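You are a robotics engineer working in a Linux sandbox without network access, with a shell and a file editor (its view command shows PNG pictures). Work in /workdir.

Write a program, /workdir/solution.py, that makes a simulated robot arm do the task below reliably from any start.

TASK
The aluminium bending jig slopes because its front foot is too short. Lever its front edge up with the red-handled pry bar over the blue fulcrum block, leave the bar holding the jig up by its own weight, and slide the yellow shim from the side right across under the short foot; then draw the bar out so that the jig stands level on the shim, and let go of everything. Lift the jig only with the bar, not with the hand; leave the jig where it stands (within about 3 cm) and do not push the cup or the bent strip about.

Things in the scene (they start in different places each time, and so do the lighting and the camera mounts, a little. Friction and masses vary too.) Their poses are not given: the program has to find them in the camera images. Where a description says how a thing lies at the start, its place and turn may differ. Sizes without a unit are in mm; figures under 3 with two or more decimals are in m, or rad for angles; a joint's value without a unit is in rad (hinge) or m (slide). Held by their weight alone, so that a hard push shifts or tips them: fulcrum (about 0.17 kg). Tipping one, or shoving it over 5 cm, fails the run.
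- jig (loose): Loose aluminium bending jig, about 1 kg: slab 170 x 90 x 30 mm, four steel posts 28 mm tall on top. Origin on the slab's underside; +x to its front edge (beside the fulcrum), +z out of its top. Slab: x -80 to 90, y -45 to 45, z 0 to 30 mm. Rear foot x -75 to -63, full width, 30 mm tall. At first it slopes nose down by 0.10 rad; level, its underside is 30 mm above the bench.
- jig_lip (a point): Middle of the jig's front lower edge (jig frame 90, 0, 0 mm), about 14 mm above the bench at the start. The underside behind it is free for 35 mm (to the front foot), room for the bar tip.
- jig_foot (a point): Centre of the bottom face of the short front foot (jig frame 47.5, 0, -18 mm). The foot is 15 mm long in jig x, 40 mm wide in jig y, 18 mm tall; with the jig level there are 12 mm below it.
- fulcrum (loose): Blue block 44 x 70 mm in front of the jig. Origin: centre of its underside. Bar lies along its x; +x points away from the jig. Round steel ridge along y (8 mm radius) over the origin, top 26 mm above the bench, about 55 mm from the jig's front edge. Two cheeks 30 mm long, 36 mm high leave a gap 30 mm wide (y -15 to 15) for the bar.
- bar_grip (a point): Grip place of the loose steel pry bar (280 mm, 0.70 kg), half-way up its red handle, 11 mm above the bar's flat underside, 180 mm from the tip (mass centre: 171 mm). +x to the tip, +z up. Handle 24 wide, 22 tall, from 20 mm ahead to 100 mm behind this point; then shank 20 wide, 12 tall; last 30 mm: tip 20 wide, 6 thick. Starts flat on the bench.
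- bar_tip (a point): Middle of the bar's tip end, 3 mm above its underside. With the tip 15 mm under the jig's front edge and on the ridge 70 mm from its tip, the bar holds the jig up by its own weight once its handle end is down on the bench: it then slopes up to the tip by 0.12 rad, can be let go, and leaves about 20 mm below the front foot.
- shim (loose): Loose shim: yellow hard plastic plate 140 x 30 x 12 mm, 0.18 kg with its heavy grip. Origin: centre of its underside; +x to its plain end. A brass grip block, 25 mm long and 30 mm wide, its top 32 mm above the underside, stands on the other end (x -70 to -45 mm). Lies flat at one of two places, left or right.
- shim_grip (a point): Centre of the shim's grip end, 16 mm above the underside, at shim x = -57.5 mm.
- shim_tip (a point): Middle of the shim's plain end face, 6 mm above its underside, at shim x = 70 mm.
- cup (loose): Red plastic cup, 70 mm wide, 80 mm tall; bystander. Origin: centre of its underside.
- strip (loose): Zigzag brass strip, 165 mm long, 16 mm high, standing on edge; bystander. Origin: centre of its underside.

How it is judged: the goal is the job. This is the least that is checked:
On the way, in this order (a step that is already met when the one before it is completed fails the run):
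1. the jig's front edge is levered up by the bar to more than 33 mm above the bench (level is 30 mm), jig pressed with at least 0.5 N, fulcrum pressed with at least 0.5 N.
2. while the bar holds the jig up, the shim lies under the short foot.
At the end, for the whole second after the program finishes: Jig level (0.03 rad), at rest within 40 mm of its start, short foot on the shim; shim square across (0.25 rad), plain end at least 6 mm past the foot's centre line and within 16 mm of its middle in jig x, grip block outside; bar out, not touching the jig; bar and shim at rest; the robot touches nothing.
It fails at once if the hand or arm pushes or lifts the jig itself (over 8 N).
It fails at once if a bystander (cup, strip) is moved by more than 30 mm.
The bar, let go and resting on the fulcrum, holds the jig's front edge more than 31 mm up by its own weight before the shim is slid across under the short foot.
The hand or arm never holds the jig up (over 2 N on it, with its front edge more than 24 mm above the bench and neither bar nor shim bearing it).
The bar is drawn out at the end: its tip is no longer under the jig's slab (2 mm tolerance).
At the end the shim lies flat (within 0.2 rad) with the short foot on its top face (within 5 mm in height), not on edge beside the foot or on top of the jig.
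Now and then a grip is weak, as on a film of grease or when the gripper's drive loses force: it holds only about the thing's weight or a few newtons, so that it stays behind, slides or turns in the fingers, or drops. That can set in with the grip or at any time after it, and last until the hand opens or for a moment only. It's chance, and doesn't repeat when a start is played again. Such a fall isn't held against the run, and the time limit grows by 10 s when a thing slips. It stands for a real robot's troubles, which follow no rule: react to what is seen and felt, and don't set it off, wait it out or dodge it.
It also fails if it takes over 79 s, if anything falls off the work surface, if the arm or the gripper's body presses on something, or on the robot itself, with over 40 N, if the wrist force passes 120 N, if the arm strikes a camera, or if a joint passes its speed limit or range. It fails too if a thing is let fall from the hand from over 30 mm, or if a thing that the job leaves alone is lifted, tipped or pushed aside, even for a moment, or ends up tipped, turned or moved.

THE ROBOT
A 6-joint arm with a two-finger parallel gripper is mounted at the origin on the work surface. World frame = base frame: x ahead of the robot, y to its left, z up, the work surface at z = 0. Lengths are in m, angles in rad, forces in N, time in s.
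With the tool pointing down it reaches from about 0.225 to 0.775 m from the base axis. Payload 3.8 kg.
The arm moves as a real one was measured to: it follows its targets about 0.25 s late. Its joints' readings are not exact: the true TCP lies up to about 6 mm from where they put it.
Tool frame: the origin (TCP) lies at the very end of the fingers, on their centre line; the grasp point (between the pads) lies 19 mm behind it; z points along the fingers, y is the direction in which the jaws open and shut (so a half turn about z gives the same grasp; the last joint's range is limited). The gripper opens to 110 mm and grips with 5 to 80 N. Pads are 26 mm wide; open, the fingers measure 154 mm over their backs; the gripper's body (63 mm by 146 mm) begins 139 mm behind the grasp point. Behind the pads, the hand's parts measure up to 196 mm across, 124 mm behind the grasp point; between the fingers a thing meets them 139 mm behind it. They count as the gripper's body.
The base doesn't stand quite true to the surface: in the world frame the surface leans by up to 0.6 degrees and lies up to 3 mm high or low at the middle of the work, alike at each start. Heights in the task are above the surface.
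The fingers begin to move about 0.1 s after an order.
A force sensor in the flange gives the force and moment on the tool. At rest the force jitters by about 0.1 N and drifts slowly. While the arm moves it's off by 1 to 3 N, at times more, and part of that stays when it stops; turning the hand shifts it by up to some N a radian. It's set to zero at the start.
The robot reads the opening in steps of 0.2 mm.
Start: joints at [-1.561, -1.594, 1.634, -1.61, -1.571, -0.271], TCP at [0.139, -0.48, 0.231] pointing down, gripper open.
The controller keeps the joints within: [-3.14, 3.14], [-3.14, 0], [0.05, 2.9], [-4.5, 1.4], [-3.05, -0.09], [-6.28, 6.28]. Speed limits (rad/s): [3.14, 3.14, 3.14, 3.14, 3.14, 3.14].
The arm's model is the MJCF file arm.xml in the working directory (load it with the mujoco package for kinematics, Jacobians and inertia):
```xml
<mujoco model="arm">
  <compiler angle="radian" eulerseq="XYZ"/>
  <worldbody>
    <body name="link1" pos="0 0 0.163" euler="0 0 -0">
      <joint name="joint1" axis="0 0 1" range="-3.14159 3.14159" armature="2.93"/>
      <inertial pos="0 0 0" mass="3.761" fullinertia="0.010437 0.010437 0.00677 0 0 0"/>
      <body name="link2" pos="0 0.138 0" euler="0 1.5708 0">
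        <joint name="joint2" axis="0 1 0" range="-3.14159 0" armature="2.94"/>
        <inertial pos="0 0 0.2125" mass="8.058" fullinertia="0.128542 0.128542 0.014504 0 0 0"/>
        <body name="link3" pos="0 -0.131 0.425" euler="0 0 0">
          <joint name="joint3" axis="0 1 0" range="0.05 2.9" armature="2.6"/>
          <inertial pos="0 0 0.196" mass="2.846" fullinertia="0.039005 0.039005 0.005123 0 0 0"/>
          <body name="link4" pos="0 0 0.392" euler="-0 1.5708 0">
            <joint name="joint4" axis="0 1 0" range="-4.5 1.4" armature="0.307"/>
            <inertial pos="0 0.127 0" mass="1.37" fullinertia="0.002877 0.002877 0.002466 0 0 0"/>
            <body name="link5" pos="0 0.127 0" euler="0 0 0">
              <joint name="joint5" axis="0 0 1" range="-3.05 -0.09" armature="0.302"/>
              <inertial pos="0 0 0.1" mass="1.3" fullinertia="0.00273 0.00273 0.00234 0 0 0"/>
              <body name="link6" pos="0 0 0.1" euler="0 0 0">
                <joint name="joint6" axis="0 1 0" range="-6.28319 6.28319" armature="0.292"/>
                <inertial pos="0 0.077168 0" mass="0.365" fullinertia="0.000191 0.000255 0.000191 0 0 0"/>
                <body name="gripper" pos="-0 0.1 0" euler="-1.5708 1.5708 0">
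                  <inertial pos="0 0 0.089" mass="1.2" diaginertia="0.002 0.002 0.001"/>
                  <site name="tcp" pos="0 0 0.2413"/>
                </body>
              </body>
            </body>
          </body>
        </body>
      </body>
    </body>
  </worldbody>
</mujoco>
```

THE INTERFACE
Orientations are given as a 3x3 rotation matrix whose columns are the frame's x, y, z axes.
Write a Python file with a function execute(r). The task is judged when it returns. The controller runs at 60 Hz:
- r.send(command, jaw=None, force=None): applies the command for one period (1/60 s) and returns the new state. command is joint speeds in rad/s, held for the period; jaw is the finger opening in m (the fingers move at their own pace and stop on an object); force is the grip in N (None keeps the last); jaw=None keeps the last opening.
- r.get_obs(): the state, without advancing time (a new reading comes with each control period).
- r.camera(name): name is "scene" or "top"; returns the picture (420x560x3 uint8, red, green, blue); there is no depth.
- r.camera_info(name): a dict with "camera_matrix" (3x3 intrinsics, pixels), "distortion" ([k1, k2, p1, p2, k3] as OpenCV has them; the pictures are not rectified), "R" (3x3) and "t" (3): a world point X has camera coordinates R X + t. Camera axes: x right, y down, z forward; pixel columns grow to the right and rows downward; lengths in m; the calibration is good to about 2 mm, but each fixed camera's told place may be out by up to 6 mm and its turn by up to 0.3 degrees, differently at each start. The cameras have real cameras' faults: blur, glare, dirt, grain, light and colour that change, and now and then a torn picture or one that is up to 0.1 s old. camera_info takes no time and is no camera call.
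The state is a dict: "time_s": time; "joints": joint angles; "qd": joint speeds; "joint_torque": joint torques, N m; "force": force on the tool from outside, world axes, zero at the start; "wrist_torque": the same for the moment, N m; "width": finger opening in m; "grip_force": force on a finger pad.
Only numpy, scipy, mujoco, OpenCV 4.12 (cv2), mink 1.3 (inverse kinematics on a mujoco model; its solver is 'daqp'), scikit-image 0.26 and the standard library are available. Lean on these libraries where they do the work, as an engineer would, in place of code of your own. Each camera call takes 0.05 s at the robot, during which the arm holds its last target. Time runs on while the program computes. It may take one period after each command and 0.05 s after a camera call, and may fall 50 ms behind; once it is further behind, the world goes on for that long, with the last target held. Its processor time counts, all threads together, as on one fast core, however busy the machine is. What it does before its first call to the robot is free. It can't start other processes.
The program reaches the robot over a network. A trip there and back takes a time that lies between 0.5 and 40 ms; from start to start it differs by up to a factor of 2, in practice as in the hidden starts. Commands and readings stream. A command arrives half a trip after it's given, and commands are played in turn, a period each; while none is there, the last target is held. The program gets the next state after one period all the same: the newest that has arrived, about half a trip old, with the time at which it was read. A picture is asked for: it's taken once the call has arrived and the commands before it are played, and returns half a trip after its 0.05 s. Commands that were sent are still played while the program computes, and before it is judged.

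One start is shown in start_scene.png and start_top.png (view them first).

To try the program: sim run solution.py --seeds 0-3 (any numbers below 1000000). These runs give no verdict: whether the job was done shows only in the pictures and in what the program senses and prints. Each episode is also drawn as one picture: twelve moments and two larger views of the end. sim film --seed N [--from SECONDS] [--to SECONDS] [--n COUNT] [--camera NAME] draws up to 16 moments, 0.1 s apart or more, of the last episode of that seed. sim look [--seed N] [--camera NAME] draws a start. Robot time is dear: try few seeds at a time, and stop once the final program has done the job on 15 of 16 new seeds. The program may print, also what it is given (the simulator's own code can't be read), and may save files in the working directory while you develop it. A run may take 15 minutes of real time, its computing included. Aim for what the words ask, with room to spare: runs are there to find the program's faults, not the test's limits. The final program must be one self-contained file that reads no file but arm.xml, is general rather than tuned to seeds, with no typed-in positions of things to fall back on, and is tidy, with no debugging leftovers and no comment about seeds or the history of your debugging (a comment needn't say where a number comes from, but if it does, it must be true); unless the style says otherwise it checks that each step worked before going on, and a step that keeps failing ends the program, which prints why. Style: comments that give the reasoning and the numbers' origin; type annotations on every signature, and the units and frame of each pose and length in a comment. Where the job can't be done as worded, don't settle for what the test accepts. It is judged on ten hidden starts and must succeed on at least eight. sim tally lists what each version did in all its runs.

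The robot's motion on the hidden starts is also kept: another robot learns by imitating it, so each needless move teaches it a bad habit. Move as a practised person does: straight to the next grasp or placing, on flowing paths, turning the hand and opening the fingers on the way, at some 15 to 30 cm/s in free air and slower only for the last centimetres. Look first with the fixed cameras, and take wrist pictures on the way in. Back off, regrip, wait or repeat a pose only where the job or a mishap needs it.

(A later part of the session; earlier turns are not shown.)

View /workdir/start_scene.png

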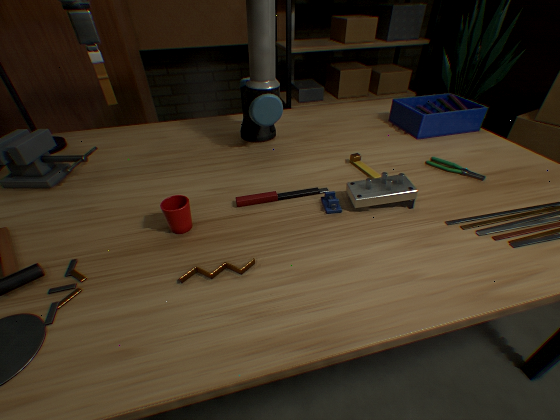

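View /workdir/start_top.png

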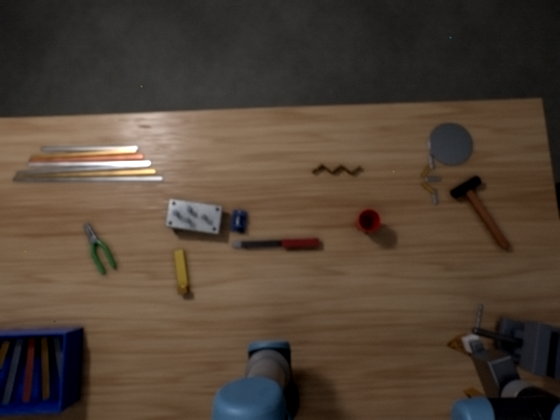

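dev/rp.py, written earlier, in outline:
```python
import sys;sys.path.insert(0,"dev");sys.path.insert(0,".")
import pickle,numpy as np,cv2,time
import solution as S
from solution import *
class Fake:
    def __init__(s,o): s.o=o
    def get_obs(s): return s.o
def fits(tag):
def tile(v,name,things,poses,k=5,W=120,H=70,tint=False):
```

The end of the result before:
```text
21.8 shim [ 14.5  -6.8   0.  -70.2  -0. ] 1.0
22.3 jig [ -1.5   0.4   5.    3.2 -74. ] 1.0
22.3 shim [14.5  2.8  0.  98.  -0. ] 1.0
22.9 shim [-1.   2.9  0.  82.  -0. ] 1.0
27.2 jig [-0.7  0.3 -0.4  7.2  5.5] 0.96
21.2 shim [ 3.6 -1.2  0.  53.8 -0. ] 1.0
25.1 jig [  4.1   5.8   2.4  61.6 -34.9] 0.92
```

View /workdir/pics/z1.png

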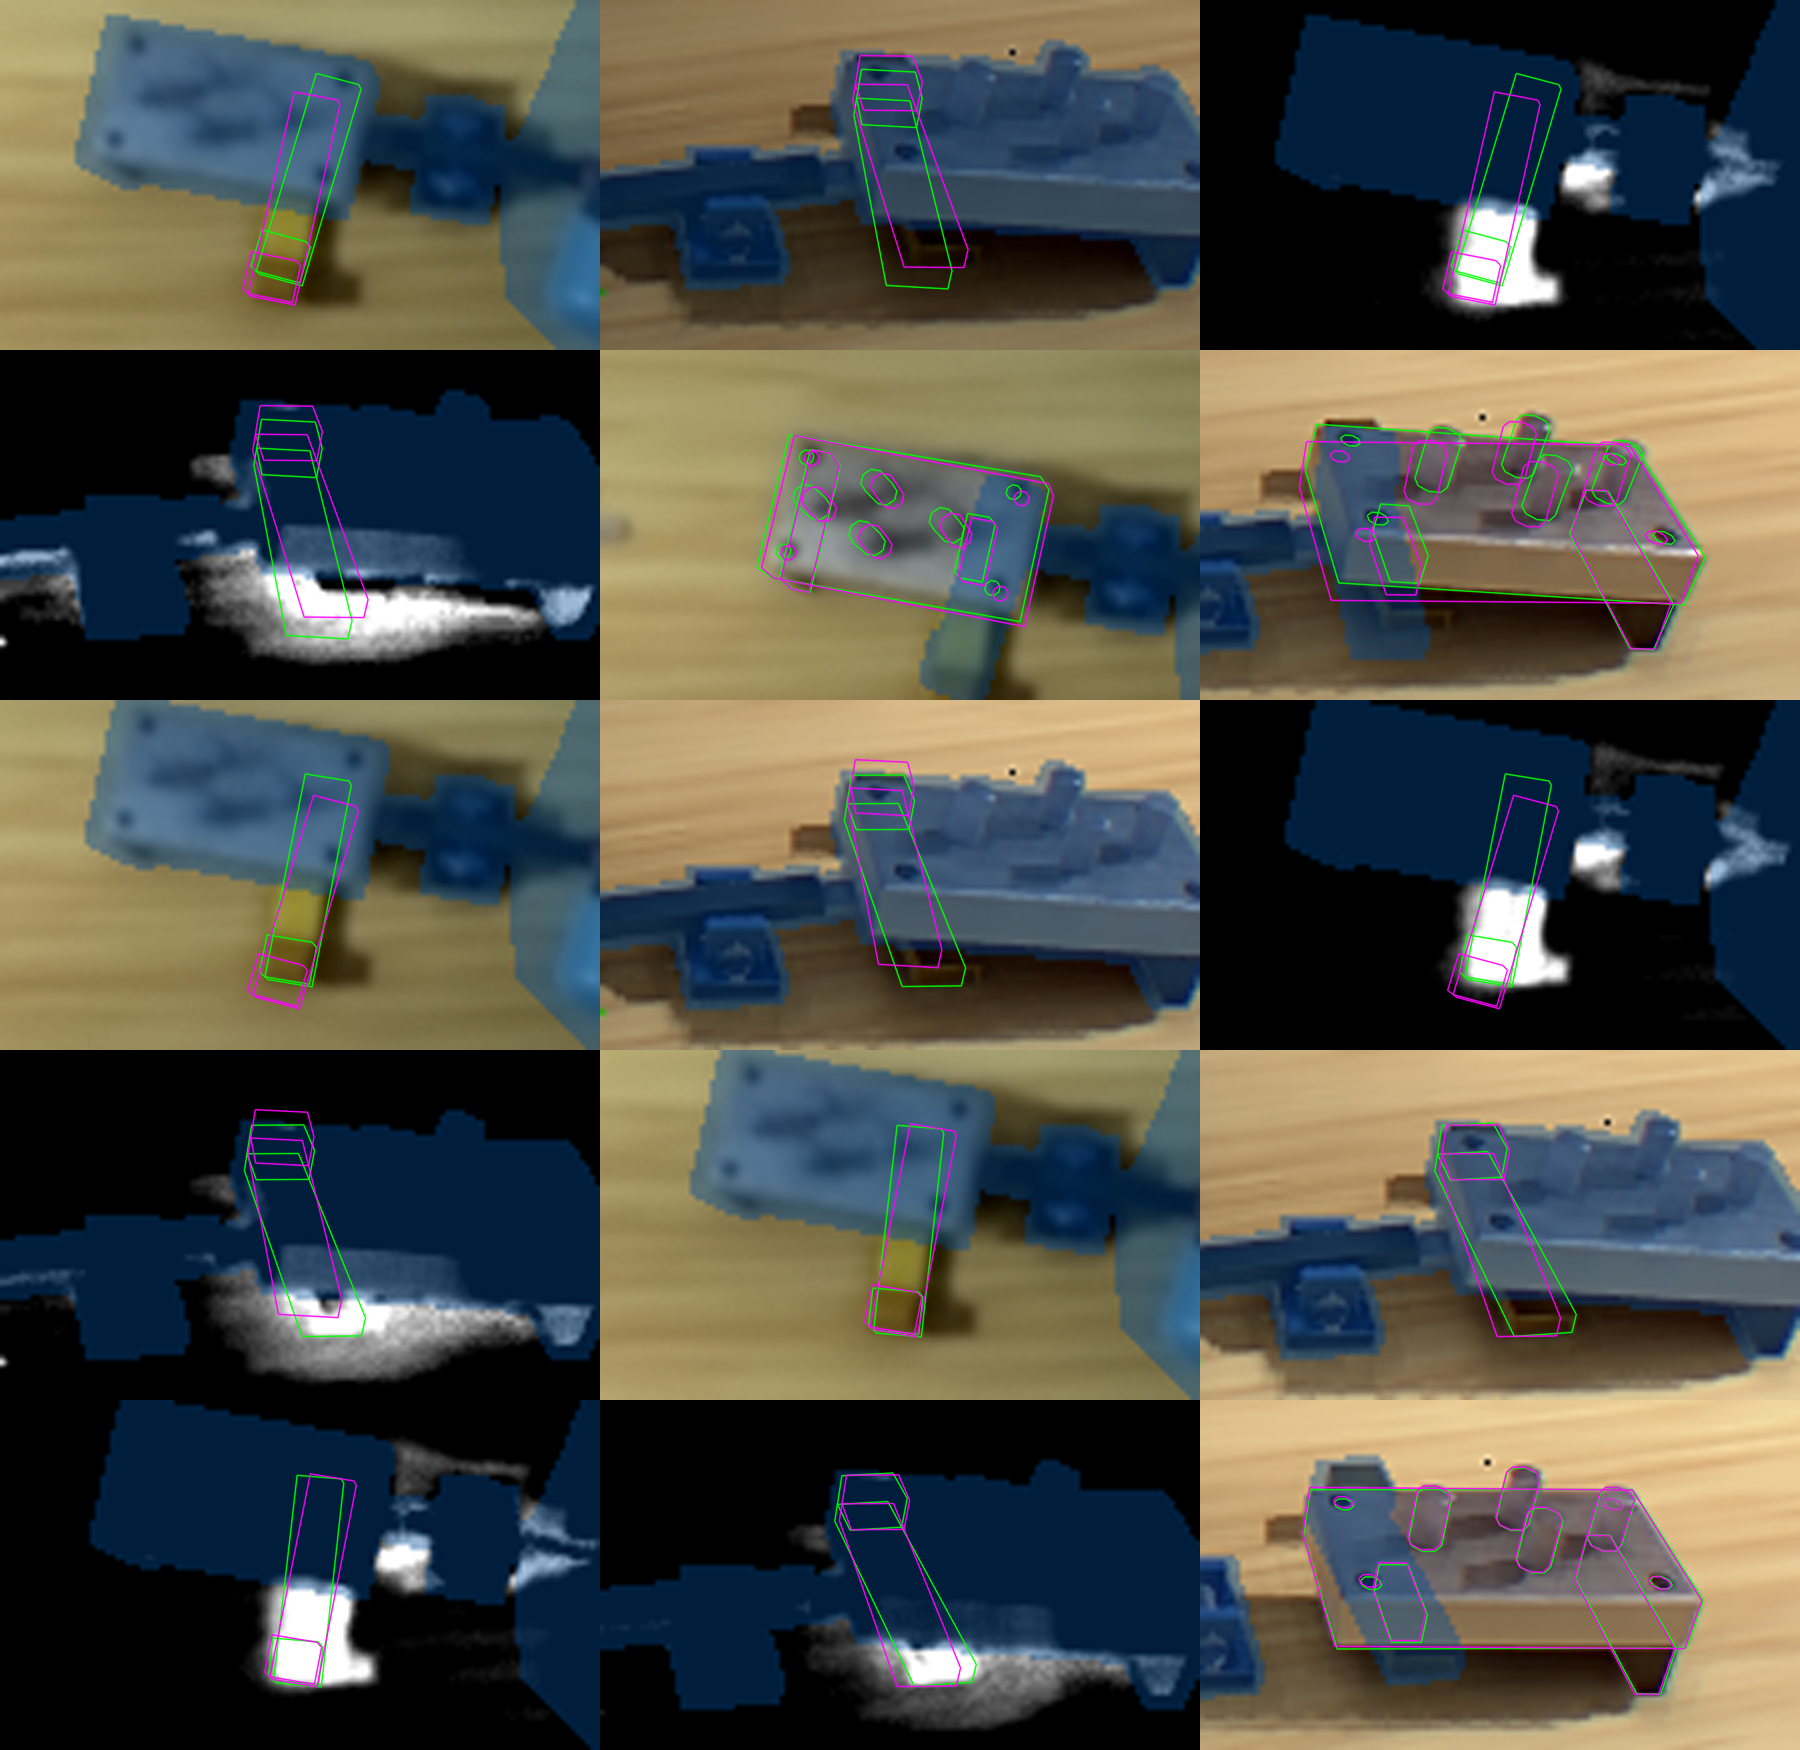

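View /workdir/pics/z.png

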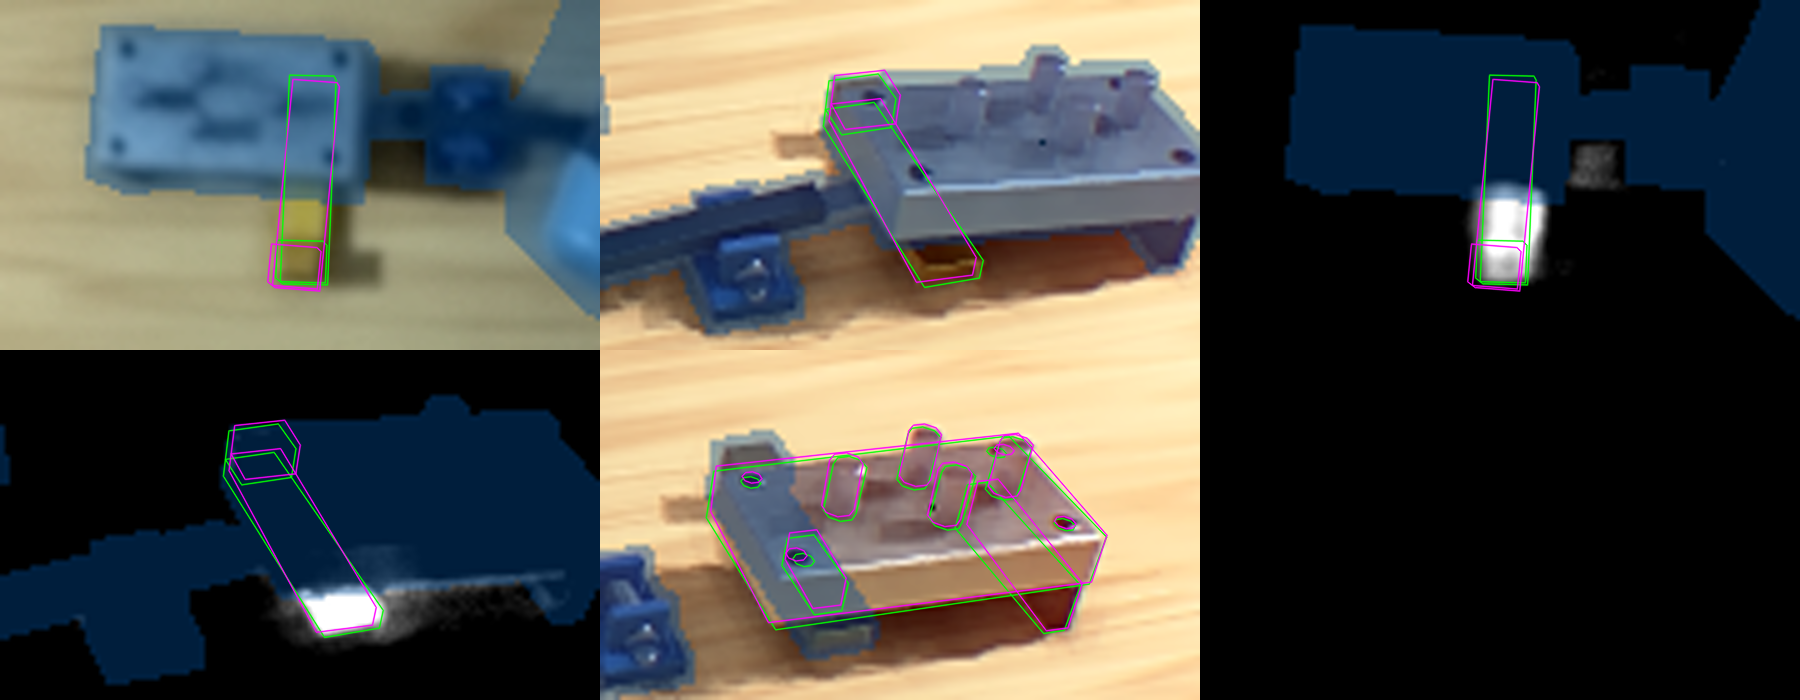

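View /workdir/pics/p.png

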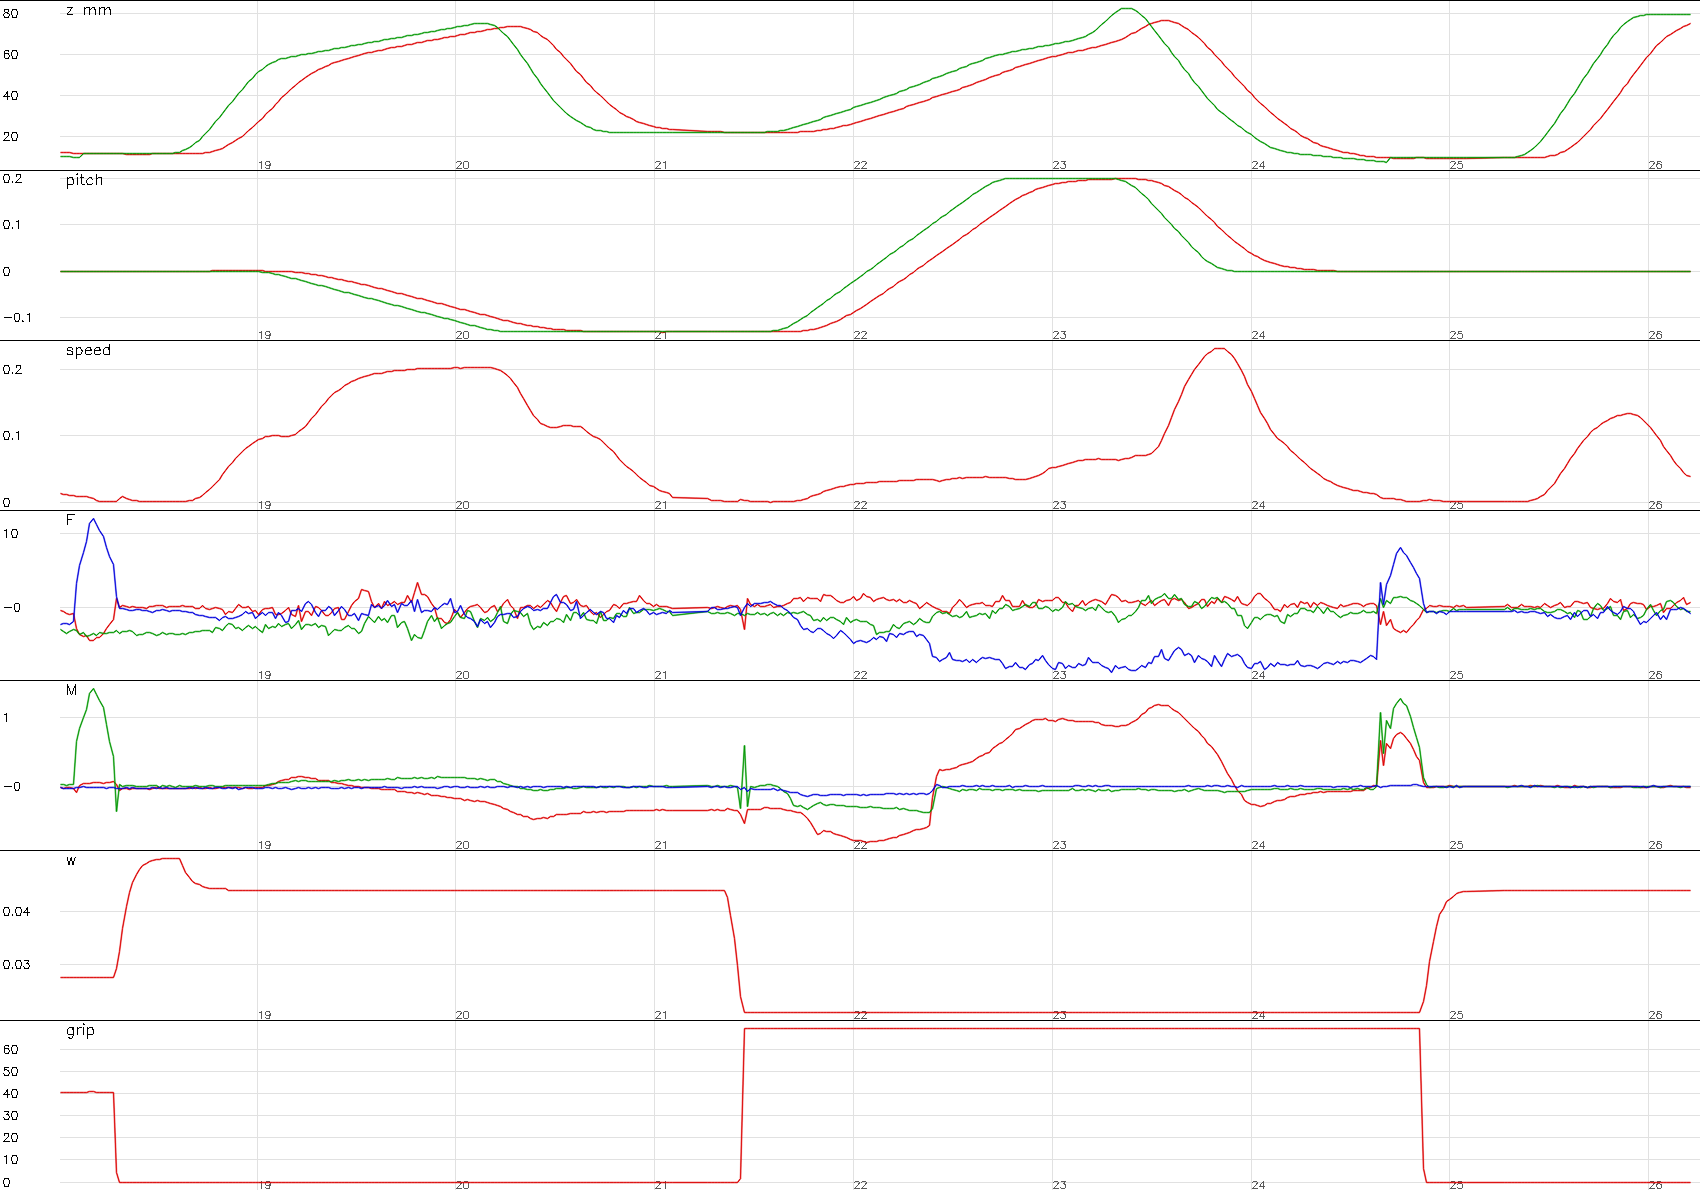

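```bash
cd /workdir; cat > dev/a4.py <<'E'
from rp import *
import glob
bad=[];n=0
for s in range(48):
    d=pickle.load(open(f'data/s{s}.pkl','rb'))
    for c in('top','scene'):
        G=[cv2.GaussianBlur(np.log(cv2.cvtColor(i,cv2.COLOR_RGB2GRAY)+20.),(0,0),1.2) for i in d[c]]
        G=[g-cv2.GaussianBlur(g,(0,0),5) for g in G]; m=np.median(G,0)
        for k,g in enumerate(G):
            e=np.sort(np.abs(g-m).mean(1))[-15]/np.abs(m).mean(); n+=1; bad.append((round(e,2),s,c,k))
bad.sort(reverse=True); print(n,bad[:14])
ims=[]
for e,s,c,k in bad[:6]: ims.append(pickle.load(open(f'data/s{s}.pkl','rb'))[c][k])
T=pickle.load(open('/tmp/things.pkl','rb'))
for s in (19,33,39):
    d=pickle.load(open(f'data/s{s}.pkl','rb')); v=View(Camera(d['info']['top'],1.1),d['top'][0],[])
    ims.append(np.hstack([tile(v,'shim',T[s],[T[s]['shim']],k=5,W=56,H=84,tint=t) for t in(0,1)]))
sheet(ims)
E
python dev/a4.py
```

View /workdir/pics/z.png

```text
320 [(np.float64(0.83), 20, 'top', 2), (np.float64(0.83), 20, 'top', 0), (np.float64(0.78), 11, 'top', 3), (np.float64(0.78), 11, 'top', 0), (np.float64(0.74), 14, 'top', 3), (np.float64(0.66), 11, 'top', 2), (np.float64(0.56), 20, 'top', 1), (np.float64(0.56), 11, 'top', 1), (np.float64(0.55), 22, 'top', 2), (np.float64(0.53), 14, 'scene', 2), (np.float64(0.52), 14, 'top', 0), (np.float64(0.51), 22, 'top', 0), (np.float64(0.51), 0, 'scene', 2), (np.float64(0.51), 0, 'scene', 1)]
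```

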